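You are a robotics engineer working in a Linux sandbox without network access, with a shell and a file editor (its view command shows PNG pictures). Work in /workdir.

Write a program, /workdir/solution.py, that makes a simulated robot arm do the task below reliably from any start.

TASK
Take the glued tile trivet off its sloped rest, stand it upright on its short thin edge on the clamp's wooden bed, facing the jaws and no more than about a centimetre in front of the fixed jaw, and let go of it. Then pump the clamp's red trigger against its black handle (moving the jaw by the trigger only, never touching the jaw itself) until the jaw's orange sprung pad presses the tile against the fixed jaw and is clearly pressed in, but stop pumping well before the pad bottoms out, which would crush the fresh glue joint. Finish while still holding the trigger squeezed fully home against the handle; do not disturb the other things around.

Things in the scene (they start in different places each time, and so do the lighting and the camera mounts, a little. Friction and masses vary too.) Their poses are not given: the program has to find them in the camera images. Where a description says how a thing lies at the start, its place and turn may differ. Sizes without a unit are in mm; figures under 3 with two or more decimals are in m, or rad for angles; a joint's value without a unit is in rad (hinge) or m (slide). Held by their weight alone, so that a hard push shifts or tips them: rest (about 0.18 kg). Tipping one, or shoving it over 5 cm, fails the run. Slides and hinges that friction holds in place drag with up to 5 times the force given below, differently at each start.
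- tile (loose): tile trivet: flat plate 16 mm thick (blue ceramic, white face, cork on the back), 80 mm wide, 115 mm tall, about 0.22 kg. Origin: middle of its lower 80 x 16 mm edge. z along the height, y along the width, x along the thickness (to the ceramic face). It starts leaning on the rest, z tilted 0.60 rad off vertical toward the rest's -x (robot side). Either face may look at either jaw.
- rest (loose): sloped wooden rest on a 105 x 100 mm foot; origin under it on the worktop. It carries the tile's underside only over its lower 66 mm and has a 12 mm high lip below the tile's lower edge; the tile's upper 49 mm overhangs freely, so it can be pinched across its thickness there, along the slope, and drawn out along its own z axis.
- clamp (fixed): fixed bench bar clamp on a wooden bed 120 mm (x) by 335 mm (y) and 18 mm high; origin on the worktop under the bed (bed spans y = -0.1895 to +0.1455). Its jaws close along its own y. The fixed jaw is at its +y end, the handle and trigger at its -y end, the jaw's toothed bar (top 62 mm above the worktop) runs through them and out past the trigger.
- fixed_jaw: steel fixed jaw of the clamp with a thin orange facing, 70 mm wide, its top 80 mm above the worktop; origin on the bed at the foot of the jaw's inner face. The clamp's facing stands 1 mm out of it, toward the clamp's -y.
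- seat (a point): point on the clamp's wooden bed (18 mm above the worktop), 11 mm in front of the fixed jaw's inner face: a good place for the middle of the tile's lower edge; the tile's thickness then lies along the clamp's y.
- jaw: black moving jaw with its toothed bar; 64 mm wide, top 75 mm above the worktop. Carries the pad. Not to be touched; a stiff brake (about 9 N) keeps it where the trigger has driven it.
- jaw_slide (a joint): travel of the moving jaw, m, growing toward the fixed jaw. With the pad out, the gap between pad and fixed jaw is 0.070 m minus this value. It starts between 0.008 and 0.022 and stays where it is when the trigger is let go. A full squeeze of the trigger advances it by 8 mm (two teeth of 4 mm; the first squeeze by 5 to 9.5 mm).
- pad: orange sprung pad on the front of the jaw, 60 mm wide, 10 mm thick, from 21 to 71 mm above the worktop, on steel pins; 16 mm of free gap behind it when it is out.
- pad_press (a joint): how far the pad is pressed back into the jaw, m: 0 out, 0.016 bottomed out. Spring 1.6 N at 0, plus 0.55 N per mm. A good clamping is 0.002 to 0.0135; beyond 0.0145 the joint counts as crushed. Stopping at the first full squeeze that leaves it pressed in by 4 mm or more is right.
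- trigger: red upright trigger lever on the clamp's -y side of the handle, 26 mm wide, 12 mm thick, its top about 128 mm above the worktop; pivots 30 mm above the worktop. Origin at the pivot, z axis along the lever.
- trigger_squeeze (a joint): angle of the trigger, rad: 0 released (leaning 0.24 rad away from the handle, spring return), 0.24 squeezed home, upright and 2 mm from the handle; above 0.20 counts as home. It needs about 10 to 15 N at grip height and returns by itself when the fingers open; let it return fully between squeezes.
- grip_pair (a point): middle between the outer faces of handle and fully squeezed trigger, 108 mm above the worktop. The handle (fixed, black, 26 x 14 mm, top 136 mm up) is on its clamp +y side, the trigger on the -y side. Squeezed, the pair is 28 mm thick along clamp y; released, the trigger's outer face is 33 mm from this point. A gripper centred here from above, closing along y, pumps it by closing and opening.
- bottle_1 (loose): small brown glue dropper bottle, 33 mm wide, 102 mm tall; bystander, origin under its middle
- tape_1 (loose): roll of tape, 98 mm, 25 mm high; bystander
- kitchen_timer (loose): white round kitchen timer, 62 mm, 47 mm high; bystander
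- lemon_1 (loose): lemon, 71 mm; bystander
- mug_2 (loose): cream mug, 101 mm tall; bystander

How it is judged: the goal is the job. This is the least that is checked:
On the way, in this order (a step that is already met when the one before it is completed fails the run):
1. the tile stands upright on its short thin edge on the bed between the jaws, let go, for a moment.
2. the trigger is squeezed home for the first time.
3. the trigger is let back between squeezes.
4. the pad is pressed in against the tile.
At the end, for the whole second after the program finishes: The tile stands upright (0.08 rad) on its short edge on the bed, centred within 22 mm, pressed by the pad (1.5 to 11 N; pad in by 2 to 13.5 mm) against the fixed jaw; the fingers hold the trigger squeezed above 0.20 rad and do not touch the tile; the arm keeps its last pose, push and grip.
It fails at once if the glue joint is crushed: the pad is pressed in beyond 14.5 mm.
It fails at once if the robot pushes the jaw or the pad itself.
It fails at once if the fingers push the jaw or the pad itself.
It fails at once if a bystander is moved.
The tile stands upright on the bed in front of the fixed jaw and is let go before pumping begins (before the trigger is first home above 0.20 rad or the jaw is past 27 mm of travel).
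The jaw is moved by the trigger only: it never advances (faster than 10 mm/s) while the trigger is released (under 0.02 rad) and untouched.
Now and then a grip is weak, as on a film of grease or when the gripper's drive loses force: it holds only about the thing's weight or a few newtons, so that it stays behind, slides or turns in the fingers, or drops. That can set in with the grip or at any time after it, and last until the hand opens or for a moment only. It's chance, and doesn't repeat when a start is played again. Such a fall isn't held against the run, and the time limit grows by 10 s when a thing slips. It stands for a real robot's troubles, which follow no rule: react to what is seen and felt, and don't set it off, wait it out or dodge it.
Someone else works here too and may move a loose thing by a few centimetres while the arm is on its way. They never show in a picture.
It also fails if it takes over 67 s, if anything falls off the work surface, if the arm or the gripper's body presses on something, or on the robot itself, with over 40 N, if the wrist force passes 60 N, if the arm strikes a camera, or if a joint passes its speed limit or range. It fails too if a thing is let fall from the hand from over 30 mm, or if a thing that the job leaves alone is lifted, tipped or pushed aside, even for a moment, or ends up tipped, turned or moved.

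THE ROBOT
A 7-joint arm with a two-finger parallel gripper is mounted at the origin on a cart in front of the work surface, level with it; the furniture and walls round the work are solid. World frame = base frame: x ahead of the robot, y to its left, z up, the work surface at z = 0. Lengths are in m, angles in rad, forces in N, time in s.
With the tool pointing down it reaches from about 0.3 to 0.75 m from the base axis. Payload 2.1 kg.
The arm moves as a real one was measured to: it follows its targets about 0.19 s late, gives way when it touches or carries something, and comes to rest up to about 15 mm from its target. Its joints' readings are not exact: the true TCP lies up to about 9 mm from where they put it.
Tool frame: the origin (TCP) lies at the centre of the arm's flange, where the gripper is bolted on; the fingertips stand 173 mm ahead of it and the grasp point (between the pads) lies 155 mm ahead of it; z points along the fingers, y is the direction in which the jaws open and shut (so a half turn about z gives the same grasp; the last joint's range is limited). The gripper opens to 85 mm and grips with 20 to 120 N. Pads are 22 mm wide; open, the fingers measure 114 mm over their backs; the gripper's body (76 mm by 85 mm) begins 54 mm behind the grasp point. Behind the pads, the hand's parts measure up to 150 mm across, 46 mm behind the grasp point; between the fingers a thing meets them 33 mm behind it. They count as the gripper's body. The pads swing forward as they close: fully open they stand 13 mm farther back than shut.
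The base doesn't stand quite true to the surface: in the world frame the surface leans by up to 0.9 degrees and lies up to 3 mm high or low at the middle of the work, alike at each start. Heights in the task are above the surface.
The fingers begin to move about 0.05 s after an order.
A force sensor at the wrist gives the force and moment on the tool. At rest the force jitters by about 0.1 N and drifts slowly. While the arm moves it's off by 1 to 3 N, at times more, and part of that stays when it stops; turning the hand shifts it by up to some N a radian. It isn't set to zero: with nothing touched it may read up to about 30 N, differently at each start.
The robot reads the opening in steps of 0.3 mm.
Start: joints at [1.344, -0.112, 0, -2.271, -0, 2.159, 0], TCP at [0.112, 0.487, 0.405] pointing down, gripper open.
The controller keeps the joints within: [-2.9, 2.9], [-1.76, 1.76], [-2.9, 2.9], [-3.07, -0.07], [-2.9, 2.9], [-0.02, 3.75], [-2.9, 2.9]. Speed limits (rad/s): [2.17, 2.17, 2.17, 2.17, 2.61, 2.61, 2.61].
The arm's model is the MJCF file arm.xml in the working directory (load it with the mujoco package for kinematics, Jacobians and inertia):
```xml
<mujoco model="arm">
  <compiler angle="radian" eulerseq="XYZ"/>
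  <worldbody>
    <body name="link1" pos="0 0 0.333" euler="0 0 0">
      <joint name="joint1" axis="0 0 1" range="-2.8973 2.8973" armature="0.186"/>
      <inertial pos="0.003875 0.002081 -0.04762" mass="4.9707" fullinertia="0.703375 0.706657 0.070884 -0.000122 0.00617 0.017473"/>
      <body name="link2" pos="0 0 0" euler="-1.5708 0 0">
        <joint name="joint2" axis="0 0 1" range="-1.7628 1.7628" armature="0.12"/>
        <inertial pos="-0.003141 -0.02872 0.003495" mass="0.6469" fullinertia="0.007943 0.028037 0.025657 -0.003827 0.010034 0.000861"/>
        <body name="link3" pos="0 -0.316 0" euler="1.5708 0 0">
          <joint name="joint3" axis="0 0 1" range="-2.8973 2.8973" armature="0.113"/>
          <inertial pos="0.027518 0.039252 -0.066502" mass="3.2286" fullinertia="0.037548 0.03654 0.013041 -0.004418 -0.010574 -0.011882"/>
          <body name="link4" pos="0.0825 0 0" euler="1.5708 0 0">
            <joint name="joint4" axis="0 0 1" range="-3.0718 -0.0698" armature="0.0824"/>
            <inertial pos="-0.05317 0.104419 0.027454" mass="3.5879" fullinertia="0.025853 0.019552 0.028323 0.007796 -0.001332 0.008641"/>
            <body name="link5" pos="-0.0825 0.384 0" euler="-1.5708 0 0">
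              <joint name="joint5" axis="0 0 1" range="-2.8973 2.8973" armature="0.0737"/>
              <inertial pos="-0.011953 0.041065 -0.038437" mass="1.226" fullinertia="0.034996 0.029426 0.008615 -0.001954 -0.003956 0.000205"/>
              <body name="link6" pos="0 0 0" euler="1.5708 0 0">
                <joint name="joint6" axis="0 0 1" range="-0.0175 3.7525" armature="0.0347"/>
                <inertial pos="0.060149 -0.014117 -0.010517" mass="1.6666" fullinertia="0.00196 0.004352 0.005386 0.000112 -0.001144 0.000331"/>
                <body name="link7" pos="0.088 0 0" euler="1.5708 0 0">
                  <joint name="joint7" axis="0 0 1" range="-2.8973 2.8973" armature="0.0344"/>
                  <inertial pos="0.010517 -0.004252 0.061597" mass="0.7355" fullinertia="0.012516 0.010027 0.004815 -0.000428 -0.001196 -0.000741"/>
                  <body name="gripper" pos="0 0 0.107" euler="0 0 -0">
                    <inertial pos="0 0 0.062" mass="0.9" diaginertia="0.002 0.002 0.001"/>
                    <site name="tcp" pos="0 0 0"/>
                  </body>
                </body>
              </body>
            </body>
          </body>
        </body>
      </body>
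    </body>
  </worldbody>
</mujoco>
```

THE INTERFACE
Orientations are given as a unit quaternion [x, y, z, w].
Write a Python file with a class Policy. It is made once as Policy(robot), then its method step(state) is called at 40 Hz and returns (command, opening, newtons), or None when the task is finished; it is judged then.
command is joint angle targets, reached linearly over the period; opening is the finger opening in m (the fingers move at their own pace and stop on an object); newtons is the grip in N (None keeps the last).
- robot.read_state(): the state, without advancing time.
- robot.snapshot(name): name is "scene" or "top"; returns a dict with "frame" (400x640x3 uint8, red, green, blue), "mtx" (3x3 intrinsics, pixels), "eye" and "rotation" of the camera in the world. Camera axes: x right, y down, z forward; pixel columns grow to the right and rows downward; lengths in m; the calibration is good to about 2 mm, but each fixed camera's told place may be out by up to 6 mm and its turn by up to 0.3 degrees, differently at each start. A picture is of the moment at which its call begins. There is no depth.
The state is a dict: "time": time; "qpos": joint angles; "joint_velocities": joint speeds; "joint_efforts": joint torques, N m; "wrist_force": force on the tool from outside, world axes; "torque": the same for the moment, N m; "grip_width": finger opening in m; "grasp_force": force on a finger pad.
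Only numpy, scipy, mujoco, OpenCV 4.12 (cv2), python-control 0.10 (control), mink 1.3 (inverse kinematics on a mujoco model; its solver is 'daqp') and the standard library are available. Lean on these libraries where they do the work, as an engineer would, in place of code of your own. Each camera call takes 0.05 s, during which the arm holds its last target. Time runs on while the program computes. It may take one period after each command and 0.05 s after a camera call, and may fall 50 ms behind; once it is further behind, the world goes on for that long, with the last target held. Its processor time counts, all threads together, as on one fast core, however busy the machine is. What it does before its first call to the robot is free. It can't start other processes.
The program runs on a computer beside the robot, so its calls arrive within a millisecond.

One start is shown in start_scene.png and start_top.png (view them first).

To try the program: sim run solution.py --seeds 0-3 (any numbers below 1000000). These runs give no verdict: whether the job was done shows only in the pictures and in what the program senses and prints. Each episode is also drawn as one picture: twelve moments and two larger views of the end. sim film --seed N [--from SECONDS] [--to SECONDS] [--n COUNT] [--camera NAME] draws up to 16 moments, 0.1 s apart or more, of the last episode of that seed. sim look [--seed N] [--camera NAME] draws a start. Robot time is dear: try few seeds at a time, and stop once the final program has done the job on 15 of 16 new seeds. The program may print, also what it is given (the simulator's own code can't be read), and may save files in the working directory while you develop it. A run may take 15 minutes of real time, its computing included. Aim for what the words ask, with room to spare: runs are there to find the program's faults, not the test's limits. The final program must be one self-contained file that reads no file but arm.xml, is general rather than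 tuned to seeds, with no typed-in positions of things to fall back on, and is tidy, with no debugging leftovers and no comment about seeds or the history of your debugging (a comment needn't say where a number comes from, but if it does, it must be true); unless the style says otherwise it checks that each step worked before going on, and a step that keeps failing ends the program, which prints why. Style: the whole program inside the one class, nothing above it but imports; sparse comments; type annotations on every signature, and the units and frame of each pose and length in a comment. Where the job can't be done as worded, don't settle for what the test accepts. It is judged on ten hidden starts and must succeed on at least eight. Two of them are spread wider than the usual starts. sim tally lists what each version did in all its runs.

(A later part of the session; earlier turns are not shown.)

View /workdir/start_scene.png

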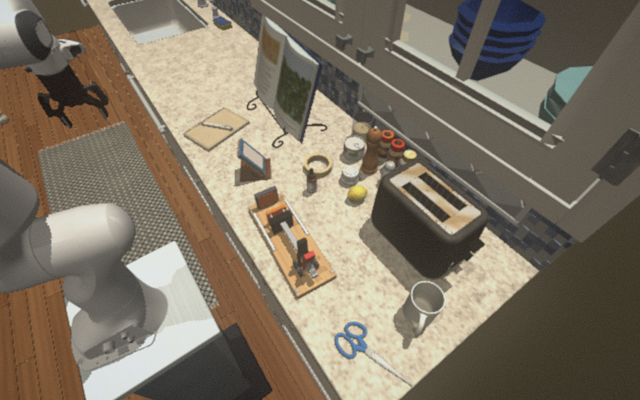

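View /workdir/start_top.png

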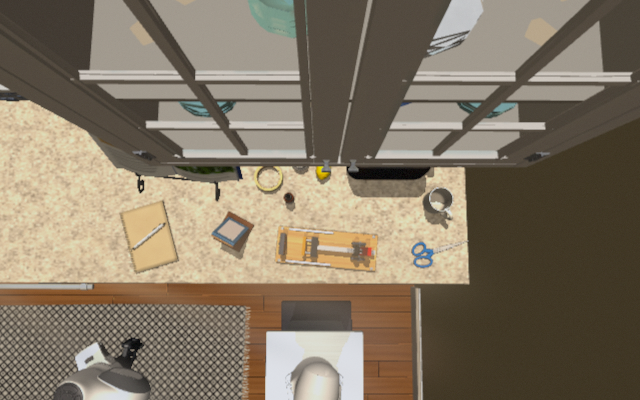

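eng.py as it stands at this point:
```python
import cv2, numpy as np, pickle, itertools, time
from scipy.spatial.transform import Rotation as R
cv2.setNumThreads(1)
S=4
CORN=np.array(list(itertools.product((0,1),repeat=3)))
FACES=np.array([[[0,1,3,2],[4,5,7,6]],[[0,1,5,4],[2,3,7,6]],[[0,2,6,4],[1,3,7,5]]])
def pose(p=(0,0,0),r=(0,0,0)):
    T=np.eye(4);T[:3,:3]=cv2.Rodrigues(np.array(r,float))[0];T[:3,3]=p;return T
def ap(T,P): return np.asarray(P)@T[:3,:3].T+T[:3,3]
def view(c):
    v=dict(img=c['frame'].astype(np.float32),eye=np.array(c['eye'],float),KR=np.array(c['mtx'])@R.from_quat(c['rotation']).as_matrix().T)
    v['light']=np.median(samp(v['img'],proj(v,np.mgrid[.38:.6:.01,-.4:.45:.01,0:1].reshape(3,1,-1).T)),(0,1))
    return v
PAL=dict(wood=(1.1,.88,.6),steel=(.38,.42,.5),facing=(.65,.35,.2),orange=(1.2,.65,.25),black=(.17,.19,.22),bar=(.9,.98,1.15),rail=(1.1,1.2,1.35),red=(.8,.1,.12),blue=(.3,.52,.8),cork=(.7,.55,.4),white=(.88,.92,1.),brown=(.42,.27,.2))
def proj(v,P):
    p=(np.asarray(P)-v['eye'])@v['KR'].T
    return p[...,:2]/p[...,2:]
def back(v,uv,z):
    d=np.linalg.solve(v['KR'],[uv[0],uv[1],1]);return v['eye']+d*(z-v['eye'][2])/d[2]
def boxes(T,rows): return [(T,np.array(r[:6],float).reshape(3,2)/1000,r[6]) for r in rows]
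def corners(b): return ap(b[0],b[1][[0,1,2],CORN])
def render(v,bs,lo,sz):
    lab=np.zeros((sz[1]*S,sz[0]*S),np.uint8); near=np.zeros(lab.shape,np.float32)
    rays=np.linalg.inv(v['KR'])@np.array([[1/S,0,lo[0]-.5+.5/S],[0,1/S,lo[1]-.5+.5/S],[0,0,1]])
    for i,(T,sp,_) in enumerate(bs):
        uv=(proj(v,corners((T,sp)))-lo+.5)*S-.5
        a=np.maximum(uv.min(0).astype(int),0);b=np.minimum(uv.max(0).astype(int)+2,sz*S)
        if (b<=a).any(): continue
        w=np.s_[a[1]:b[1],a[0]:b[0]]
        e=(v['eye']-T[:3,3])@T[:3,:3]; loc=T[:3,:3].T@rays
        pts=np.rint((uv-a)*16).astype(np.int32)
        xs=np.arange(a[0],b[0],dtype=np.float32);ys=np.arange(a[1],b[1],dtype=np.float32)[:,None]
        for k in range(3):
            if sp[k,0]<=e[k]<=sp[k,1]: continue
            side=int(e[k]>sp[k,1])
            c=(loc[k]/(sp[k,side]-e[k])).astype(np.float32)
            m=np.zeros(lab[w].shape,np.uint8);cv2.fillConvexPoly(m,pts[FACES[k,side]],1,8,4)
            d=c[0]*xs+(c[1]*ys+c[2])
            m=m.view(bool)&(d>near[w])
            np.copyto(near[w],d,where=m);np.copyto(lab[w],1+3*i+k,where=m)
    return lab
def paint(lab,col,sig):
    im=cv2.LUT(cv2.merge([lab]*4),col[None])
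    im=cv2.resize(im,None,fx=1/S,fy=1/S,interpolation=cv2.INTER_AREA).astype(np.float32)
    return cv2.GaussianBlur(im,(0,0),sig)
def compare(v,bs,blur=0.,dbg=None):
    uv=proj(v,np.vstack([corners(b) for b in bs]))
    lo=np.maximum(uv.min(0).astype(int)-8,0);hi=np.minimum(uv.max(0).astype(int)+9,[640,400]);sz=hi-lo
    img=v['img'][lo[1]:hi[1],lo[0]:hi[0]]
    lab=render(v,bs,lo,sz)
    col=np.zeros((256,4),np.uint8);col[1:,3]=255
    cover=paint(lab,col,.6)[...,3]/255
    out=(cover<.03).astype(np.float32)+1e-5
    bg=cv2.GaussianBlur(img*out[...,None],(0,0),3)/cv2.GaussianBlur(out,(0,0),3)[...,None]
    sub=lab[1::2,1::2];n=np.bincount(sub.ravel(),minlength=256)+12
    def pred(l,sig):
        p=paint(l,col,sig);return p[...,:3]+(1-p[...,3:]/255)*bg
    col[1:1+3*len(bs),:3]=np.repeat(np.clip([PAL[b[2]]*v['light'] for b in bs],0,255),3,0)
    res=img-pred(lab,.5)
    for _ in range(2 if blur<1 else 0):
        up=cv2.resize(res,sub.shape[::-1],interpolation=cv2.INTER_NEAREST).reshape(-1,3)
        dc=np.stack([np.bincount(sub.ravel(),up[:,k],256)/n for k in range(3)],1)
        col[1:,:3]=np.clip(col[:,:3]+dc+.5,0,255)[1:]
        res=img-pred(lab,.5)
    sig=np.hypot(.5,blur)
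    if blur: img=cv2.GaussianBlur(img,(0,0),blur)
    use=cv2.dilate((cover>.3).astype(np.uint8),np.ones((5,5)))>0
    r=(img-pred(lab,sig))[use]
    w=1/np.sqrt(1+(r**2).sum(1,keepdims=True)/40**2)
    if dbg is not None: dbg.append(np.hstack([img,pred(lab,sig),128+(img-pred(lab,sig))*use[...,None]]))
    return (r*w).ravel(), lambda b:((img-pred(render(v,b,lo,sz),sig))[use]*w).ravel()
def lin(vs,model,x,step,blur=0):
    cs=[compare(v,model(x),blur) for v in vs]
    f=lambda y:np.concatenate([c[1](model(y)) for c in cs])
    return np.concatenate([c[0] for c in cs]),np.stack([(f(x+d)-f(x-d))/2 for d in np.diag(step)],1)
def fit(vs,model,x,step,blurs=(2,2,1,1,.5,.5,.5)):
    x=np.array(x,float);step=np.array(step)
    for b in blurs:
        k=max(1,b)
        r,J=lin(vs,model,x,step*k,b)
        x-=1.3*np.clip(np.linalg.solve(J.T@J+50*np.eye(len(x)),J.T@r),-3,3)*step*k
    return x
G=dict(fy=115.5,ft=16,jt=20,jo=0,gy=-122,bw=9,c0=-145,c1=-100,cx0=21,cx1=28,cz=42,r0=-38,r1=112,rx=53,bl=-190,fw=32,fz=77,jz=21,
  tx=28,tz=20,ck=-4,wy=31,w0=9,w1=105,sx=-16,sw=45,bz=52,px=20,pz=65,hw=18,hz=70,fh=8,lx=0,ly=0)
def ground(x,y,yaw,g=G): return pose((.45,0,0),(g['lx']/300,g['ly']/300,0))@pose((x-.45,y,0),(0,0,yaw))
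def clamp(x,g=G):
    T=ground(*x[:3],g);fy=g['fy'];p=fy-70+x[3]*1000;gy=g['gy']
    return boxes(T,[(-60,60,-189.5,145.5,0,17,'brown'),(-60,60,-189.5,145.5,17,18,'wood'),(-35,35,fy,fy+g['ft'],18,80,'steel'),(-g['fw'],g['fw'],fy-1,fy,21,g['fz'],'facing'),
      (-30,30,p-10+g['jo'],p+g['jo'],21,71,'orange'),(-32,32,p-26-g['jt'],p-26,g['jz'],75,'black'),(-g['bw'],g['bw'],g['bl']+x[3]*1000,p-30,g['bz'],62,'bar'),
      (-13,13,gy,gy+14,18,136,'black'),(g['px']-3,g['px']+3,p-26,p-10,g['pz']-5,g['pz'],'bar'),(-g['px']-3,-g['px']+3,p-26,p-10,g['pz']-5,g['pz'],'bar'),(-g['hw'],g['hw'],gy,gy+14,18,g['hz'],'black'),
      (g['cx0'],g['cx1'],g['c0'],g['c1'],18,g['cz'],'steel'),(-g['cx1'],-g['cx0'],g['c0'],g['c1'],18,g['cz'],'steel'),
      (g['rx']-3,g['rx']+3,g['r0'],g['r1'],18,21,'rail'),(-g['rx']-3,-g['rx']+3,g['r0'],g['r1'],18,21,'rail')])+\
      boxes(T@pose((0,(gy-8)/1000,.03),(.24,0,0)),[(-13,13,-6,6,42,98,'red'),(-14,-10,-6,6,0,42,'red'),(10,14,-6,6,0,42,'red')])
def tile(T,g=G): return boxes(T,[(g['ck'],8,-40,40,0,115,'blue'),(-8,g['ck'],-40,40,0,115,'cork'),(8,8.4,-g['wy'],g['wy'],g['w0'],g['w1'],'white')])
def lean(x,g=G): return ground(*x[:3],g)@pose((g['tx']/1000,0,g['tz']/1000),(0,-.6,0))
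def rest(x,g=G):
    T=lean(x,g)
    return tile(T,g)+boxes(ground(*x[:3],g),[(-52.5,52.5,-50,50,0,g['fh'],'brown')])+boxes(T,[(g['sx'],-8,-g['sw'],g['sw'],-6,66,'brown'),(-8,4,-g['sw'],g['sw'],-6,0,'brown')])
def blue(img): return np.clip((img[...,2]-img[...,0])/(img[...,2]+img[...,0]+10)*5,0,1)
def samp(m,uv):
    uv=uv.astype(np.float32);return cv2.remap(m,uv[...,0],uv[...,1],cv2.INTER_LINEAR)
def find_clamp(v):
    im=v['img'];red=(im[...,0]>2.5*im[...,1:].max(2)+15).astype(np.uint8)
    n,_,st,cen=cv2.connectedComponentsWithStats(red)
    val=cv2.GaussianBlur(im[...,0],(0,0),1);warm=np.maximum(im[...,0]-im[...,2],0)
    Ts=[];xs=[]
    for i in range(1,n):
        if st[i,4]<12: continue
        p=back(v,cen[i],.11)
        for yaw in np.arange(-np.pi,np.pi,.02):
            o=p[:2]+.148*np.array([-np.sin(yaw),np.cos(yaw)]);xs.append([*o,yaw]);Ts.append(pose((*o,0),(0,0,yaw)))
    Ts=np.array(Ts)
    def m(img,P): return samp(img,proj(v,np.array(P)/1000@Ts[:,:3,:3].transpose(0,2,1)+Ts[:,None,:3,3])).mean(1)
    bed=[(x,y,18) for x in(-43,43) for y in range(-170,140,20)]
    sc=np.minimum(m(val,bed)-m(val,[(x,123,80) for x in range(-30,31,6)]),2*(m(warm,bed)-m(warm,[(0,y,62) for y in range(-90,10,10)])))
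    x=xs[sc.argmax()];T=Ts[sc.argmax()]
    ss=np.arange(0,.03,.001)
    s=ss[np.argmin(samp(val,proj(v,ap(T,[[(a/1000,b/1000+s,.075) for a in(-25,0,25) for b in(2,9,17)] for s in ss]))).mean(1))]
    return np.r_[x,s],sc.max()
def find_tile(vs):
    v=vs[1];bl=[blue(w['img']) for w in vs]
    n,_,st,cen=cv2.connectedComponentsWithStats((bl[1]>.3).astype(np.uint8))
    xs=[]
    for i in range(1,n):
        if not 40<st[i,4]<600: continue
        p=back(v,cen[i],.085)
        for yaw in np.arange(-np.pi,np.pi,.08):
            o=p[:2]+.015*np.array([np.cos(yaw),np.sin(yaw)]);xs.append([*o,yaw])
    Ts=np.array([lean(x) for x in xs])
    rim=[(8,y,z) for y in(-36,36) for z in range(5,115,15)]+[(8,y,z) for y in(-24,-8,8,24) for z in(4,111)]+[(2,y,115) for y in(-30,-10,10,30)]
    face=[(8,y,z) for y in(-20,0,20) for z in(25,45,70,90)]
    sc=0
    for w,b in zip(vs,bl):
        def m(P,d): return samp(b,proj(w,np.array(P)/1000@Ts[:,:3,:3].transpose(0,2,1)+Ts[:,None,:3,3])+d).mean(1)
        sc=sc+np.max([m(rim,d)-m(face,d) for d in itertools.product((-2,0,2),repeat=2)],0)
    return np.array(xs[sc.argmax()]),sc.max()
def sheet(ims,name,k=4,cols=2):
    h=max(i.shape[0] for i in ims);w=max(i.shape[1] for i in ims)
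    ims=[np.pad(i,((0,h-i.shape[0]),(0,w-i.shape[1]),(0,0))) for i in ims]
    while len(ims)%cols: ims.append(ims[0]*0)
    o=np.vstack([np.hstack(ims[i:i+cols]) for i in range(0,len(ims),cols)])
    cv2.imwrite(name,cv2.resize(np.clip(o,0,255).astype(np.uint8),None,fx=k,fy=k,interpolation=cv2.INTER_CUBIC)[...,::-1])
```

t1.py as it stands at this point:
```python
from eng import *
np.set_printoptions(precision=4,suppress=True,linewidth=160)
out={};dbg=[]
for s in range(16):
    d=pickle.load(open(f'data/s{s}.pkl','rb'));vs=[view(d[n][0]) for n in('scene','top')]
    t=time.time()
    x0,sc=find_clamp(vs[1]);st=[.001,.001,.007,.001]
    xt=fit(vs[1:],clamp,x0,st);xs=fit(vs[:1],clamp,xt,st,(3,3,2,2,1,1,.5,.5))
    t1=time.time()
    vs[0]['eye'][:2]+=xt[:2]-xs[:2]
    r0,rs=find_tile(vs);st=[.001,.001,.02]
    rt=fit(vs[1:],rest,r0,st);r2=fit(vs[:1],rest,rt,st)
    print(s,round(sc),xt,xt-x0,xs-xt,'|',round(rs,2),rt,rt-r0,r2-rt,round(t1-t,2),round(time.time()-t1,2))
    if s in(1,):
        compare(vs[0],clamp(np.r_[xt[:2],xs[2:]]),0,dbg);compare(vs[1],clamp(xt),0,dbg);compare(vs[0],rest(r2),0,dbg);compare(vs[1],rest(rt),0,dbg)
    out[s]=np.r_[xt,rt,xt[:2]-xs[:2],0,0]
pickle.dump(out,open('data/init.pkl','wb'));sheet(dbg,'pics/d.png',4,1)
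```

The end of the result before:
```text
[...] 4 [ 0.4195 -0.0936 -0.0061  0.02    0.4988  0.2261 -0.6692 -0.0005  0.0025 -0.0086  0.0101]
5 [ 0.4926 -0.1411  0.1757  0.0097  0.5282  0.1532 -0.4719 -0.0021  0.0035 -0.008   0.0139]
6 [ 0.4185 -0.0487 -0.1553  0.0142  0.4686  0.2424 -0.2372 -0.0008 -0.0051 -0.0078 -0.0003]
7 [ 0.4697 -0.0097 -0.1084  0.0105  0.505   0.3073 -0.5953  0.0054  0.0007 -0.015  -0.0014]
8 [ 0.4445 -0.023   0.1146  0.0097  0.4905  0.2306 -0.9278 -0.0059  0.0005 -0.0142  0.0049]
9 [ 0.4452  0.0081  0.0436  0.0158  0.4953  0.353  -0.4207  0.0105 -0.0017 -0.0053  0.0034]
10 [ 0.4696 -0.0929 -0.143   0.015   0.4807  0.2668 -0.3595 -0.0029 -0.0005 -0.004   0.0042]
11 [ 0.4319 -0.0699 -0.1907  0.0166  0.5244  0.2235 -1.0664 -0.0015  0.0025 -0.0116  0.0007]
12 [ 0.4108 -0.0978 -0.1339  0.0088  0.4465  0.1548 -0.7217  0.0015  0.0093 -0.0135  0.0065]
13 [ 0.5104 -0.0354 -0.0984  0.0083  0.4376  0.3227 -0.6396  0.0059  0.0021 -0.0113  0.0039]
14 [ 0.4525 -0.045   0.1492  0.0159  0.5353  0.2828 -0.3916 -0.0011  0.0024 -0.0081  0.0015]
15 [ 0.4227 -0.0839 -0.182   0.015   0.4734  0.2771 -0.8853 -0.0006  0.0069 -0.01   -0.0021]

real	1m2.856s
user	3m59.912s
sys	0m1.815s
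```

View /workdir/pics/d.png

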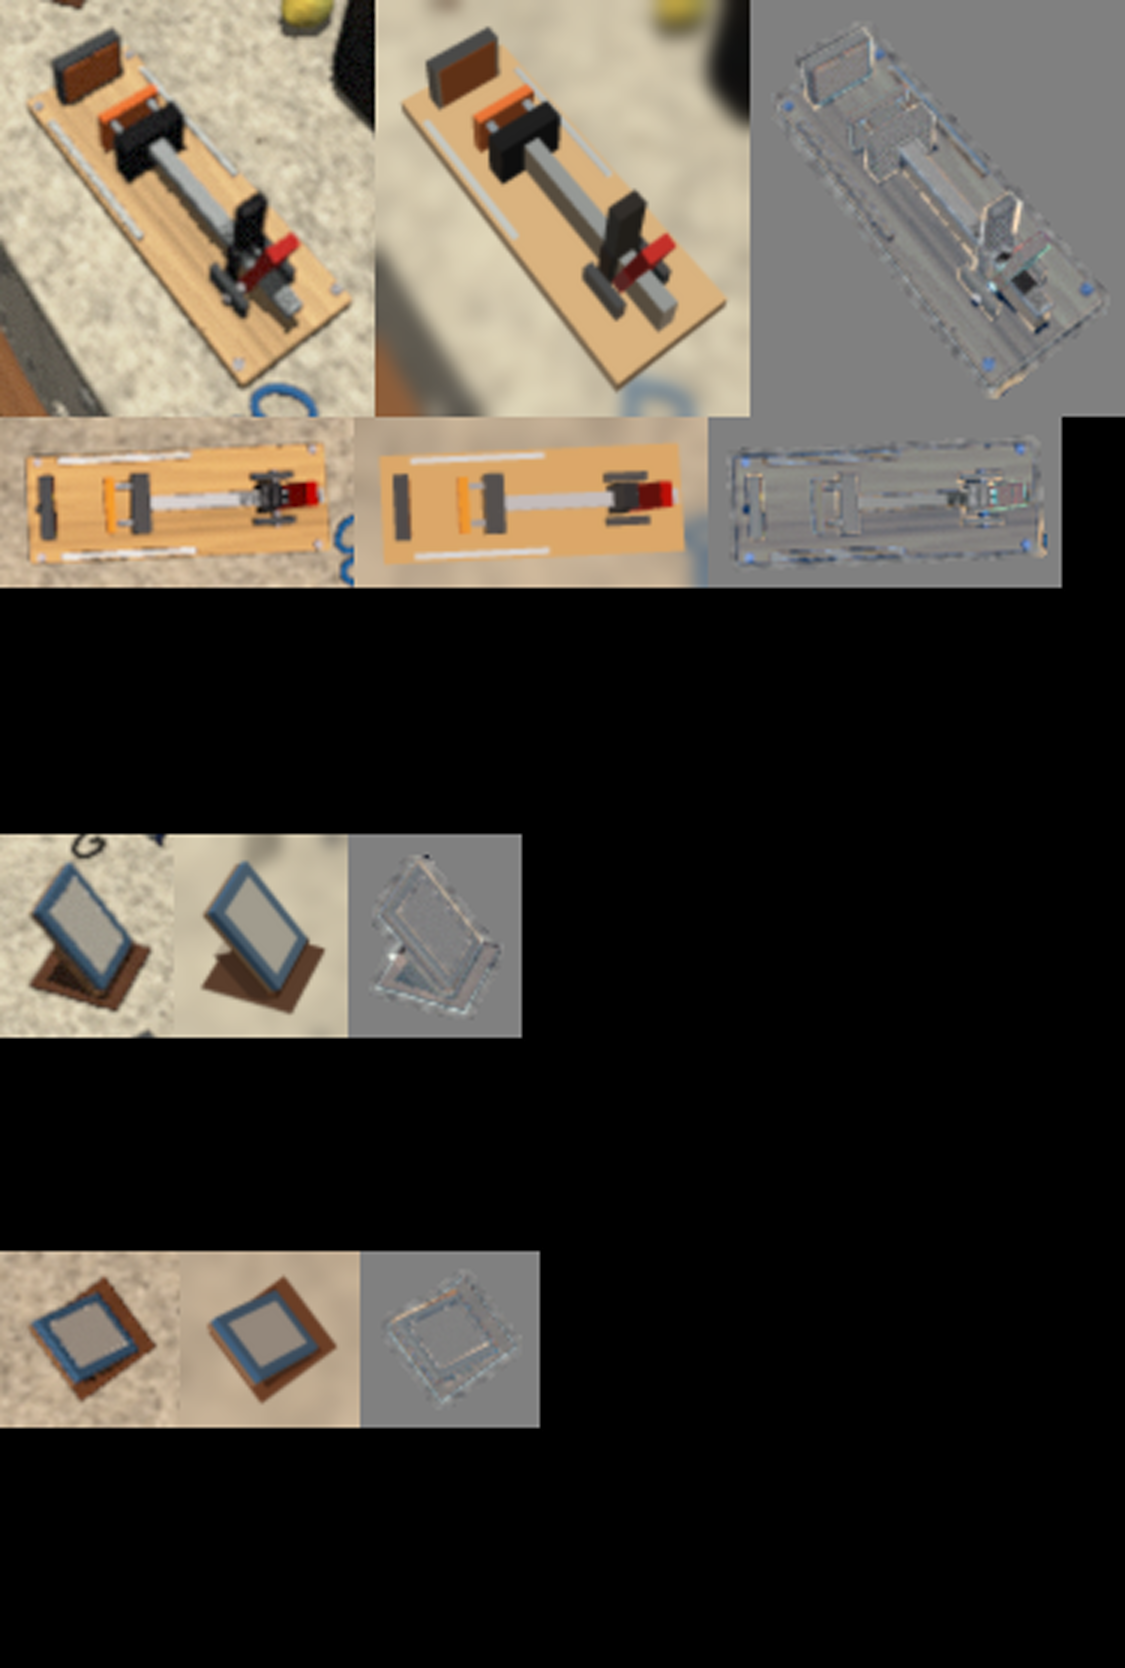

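```bash
cd /workdir; python - <<'E'
t=open('eng.py').read()
t=t.replace("def ground(","G.update({'fy': 115.5, 'ft': 15.7, 'jt': 20.4, 'jo': 1., 'gy': -121, 'bw': 7.8, 'c0': -148, 'c1': -103.0, 'cx0': 20.1, 'cx1': 28.7, 'r1': 111.0,'bl': -191, 'fw': 31,'jz': 19, 'tx': 30, 'tz': 19, 'ck': -2, 'wy': 29, 'w0': 12, 'w1': 103, 'sx': -25, 'bz': 48,'pz': 66.8, 'hw': 16, 'hz': 72.5, 'fh': 4})\ndef ground(")
open('eng.py','w').write(t)
E
cat > ex.txt <<'E'
import mujoco, mink
class Policy:
    def __init__(s,robot):
        s.r=robot;s.m=mujoco.MjModel.from_xml_path('arm.xml');s.c=mink.Configuration(s.m);s.c2=mink.Configuration(s.m)
        s.task=mink.FrameTask('tcp','site',1.,.5);s.post=mink.PostureTask(s.m,np.array([0,0,.01,0,0,0,0])+1e-4);s.post.set_target(np.zeros(7))
        s.g=s.run();s.log=[];s.pics={};s.w=.085;s.f=60;s.trim=np.zeros(7);s.ph=''
    def step(s,st):
        s.st=st
        try: next(s.g)
        except StopIteration:
            pickle.dump((s.log,s.pics,s.info),open('data/ex_%.5f.pkl'%s.tag,'wb'));print(s.tag);return None
        s.log.append(dict(st,qd=s.c.q,cmd=s.c.q+s.trim,w=s.w,ph=s.ph,T=s.fk(st['qpos']),Td=s.fk(s.c.q),Tc=s.fk(s.c.q+s.trim)))
        return s.c.q+s.trim,s.w,s.f
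    def fk(s,q):
        s.c2.update(q);return s.c2.get_transform_frame_to_world('tcp','site').as_matrix()
    def aim(s,T):
        s.T=T;s.task.set_target(mink.SE3.from_matrix(T))
        for _ in range(2): s.c.integrate_inplace(mink.solve_ik(s.c,[s.task,s.post],.0125,'daqp',1e-6),.0125)
    def move(s,T,t):
        A=s.T;rv=R.from_matrix(T[:3,:3]@A[:3,:3].T).as_rotvec();n=int(t*40)
        for i in range(1,n+1):
            u=i/n;u=u*u*(3-2*u);B=pose((0,0,0),rv*u)@A;B[:3,3]=A[:3,3]*(1-u)+T[:3,3]*u;s.aim(B);yield
    def wait(s,t):
        for _ in range(int(t*40)): yield
    def settle(s):
        yield from s.wait(.4)
        for _ in range(50):
            s.trim+=.06*(s.c.q-s.st['qpos']);yield
    def snap(s,k):
        s.pics[k]=d=dict(st=s.st,T=s.fk(s.st['qpos']),**{n:s.r.snapshot(n) for n in('scene','top')});return [view(d[n]) for n in('scene','top')]
    def guard(s,d,dist,F):
        f0=s.st['wrist_force'].copy()
        for i in range(int(dist/.0003)):
            s.aim(pose(d*.0003)@s.T);yield
            if -(s.st['wrist_force']-f0)@d>F: break
    def run(s):
        s.c.update(s.st['qpos']);s.T=s.fk(s.c.q)
        vs=s.snap('start');s.tag=vs[1]['eye'][0]
        st=[.001,.001,.007,.001];xt=fit(vs[1:],clamp,find_clamp(vs[1])[0],st);xs=fit(vs[:1],clamp,xt,st,(3,2,2,1,1,.5,.5))
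        x=(xt+xs)/2;vs[0]['eye'][:2]+=x[:2]-xs[:2];vs[1]['eye'][:2]+=x[:2]-xt[:2]
        r=fit(vs,rest,find_tile(vs)[0],[.001,.001,.02]);s.info=dict(x=x,xt=xt,xs=xs,r=r);C=ground(*x[:3])
        H=np.array([[0,1,0,0],[1,0,0,0],[0,0,-1,.115+.173-.032],[0,0,0,1.]]);L=lean(r)
        s.ph='pre';s.w=.06;yield from s.move(L@pose((0,0,.06))@H,3);yield from s.settle();s.snap('pre')
        s.ph='in';yield from s.move(L@H,1.2);yield from s.settle();s.snap('in')
        s.ph='close'
        while s.w>0: s.w=max(0,s.w-.0012);yield
        yield from s.wait(.4);s.snap('grip')
        s.ph='lift';yield from s.move(L@pose((0,0,.11))@H,1.5);yield from s.wait(.4);s.snap('lift')
        s.ph='over';P=C@pose((0,.1155-.018,.018),(0,0,-np.pi/2));yield from s.move(P@pose((0,0,.1))@H,2.5);yield from s.settle();s.snap('over')
        s.ph='low';yield from s.move(P@pose((0,0,.015))@H,1.5);yield from s.settle();s.snap('low')
        s.ph='side';yield from s.guard(C[:3,1],.025,4);yield from s.wait(.5);s.snap('side');yield from s.move(pose(-.005*C[:3,1])@s.T,.5);yield from s.wait(.4)
        s.ph='down';yield from s.guard(-C[:3,2],.04,7);yield from s.wait(.5);s.snap('down')
        s.ph='open';s.w=.012
        while s.w<.05: s.w+=.001;yield
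        s.ph='up';yield from s.move(pose((0,0,.075))@s.T,1.2)
        Q=C@pose((0,-.121,.108+.155),(np.pi,0,0));s.w=.08
        yield from s.move(pose((0,0,.07))@Q,2);yield from s.settle();s.snap('above')
        s.ph='trig';yield from s.move(Q,1.2);yield from s.settle();s.snap('trig');s.f=40
        for k in range(7):
            s.ph=f'sq{k}'
            while s.w>.01: s.w-=.002;yield
            yield from s.wait(.5);s.snap(f'sq{k}');s.w=.075;yield from s.wait(.8)
E
cat eng.py ex.txt > ex.py; sim run ex.py --seeds 3; ls data pics
```

```text
seed 3: ran (51.5 s, 0.8 s of it while the program computed)
  peaks (forces smoothed over 0.04 s; joint_speed as a share of its limit): {'wrist_N': 14.12, 'joint_speed': 0.22}
  printed:
    0.4139695255108298
seed 3 drawn, picture: /workdir/pics/film_17_3.png
1 run
data:
ex_0.41397.pkl
init.pkl
s0.pkl
s1.pkl
s10.pkl
s11.pkl
s12.pkl
s13.pkl
s14.pkl
s15.pkl
s2.pkl
s3.pkl
s4.pkl
s5.pkl
s6.pkl
s7.pkl
s8.pkl
s9.pkl

pics:
all_scene.png
all_top.png
d.png
film_17_3.png
look_1.png
z1.png
z2.png
```

View /workdir/pics/film_17_3.png

```bash
cd /workdir; python -c "import matplotlib" ; cat > pl.py <<'E'
import pickle,sys,cv2,numpy as np
def plot(log,t0=0,t1=99,name='pics/p.png'):
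    log=[l for l in log if t0<=l['time']<=t1];t=np.array([l['time'] for l in log])
    A=lambda f:np.array([f(l) for l in log]).reshape(len(log),-1)
    rows=[('pos-des mm',A(lambda l:1e3*(l['T']-l['Td'])[:3,3])),('cmd-des mm',A(lambda l:1e3*(l['Tc']-l['Td'])[:3,3])),('F',A(lambda l:l['wrist_force']-log[0]['wrist_force'])),('M',A(lambda l:l['torque']-log[0]['torque'])),('w,wc,gf',A(lambda l:[l['grip_width']*1e3,l['w']*1e3,l['grasp_force']]))]
    W=1800;H=240;im=np.full((H*len(rows),W,3),255,np.uint8);X=lambda a:(50+(a-t[0])/(t[-1]-t[0])*(W-60))
    for i,(n,d) in enumerate(rows):
        lo,hi=d.min(),d.max()+1e-6;Y=lambda a:i*H+H-15-(a-lo)/(hi-lo)*(H-35)
        for v in list(np.linspace(lo,hi,6))+([0] if lo<0<hi else []): cv2.line(im,(50,int(Y(v))),(W,int(Y(v))),(220,)*3 if v else (120,)*3);cv2.putText(im,'%.2f'%v,(0,int(Y(v))),0,.4,(0,0,0))
        for k in range(d.shape[1]): cv2.polylines(im,[np.c_[X(t),Y(d[:,k])].astype(np.int32)],0,[(0,0,220),(0,160,0),(220,0,0)][k],1,16)
        cv2.putText(im,n,(60,i*H+40),0,.5,(0,0,0))
    for j,(a,b) in enumerate([(a,b) for a,b in zip(log,log[1:]) if a['ph']!=b['ph']]):
        x=int(X(b['time']));cv2.line(im,(x,0),(x,H*9),(180,)*3);cv2.putText(im,'%s %.1f'%(b['ph'],b['time']),(x,10+j%2*12),0,.4,(0,0,0))
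    cv2.imwrite(name,im)
if __name__=='__main__': plot(pickle.load(open(sys.argv[1],'rb'))[0],*map(float,sys.argv[2:]))
E
python pl.py data/ex_0.41397.pkl; cat > t3.py <<'E'
from eng import *
log,p,info=pickle.load(open('data/ex_0.41397.pkl','rb'));print(info)
ims=[]
for k in('pre','grip','lift','over','down','above','trig','sq4'):
    ims+=[p[k]['scene']['frame'][60:310,170:400],p[k]['top']['frame'][130:330,190:430]]
sheet(ims,'pics/d.png',2,4)
E
python t3.py
```

View /workdir/pics/p.png

View /workdir/pics/d.png

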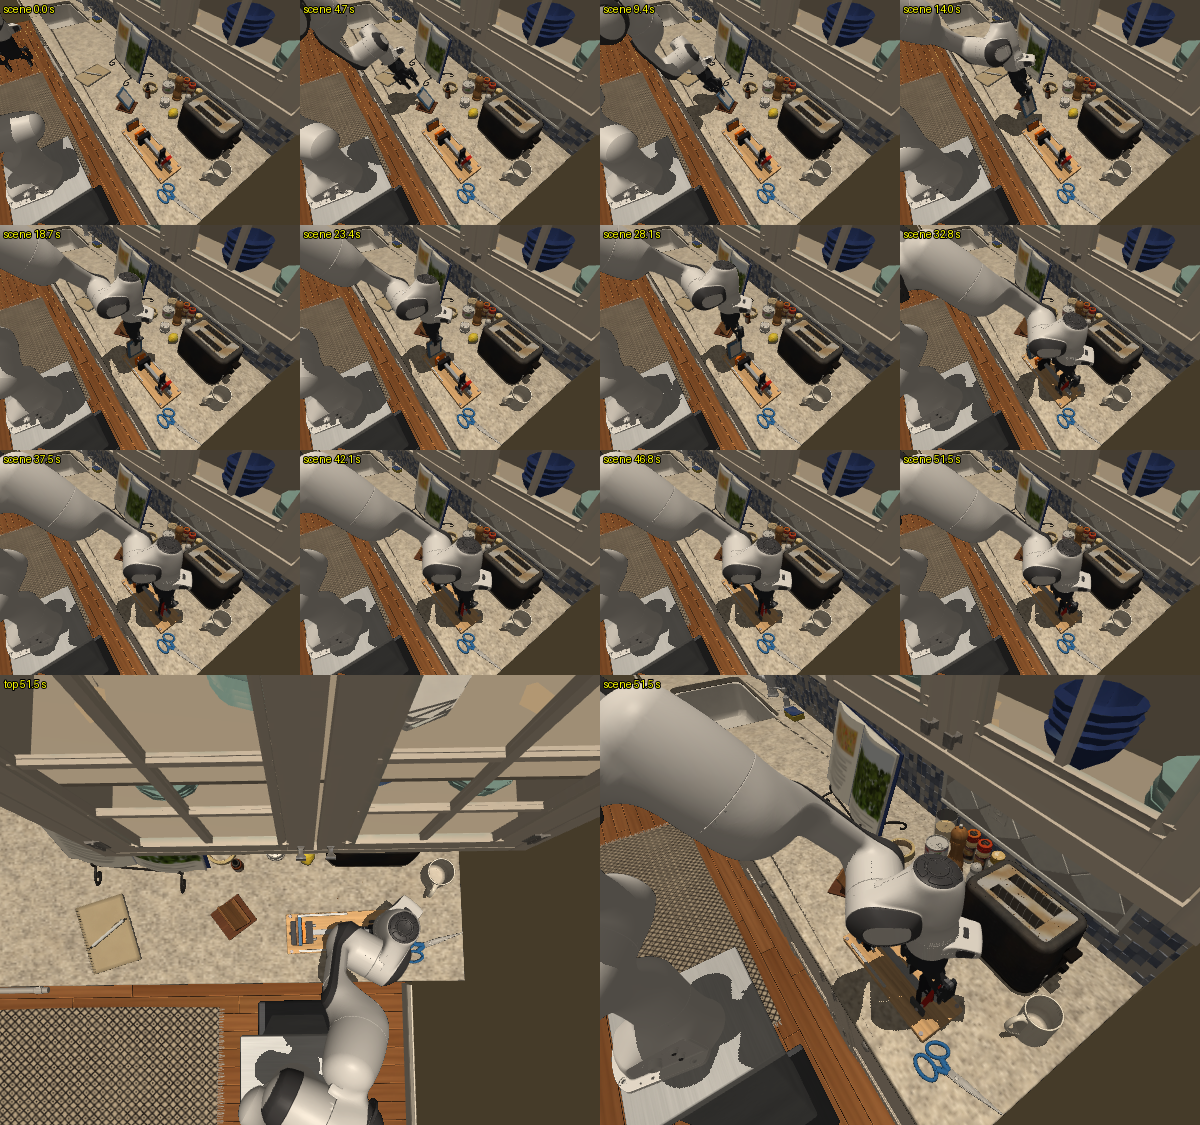

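```text
{'x': array([ 0.45594488, -0.13189709,  0.03220551,  0.01280218]), 'xt': array([ 0.45615224, -0.13378021,  0.03594508,  0.01317256]), 'xs': array([ 0.45573751, -0.13001398,  0.02846594,  0.0124318 ]), 'r': array([ 0.50894227,  0.16348309, -0.9290423 ])}
```

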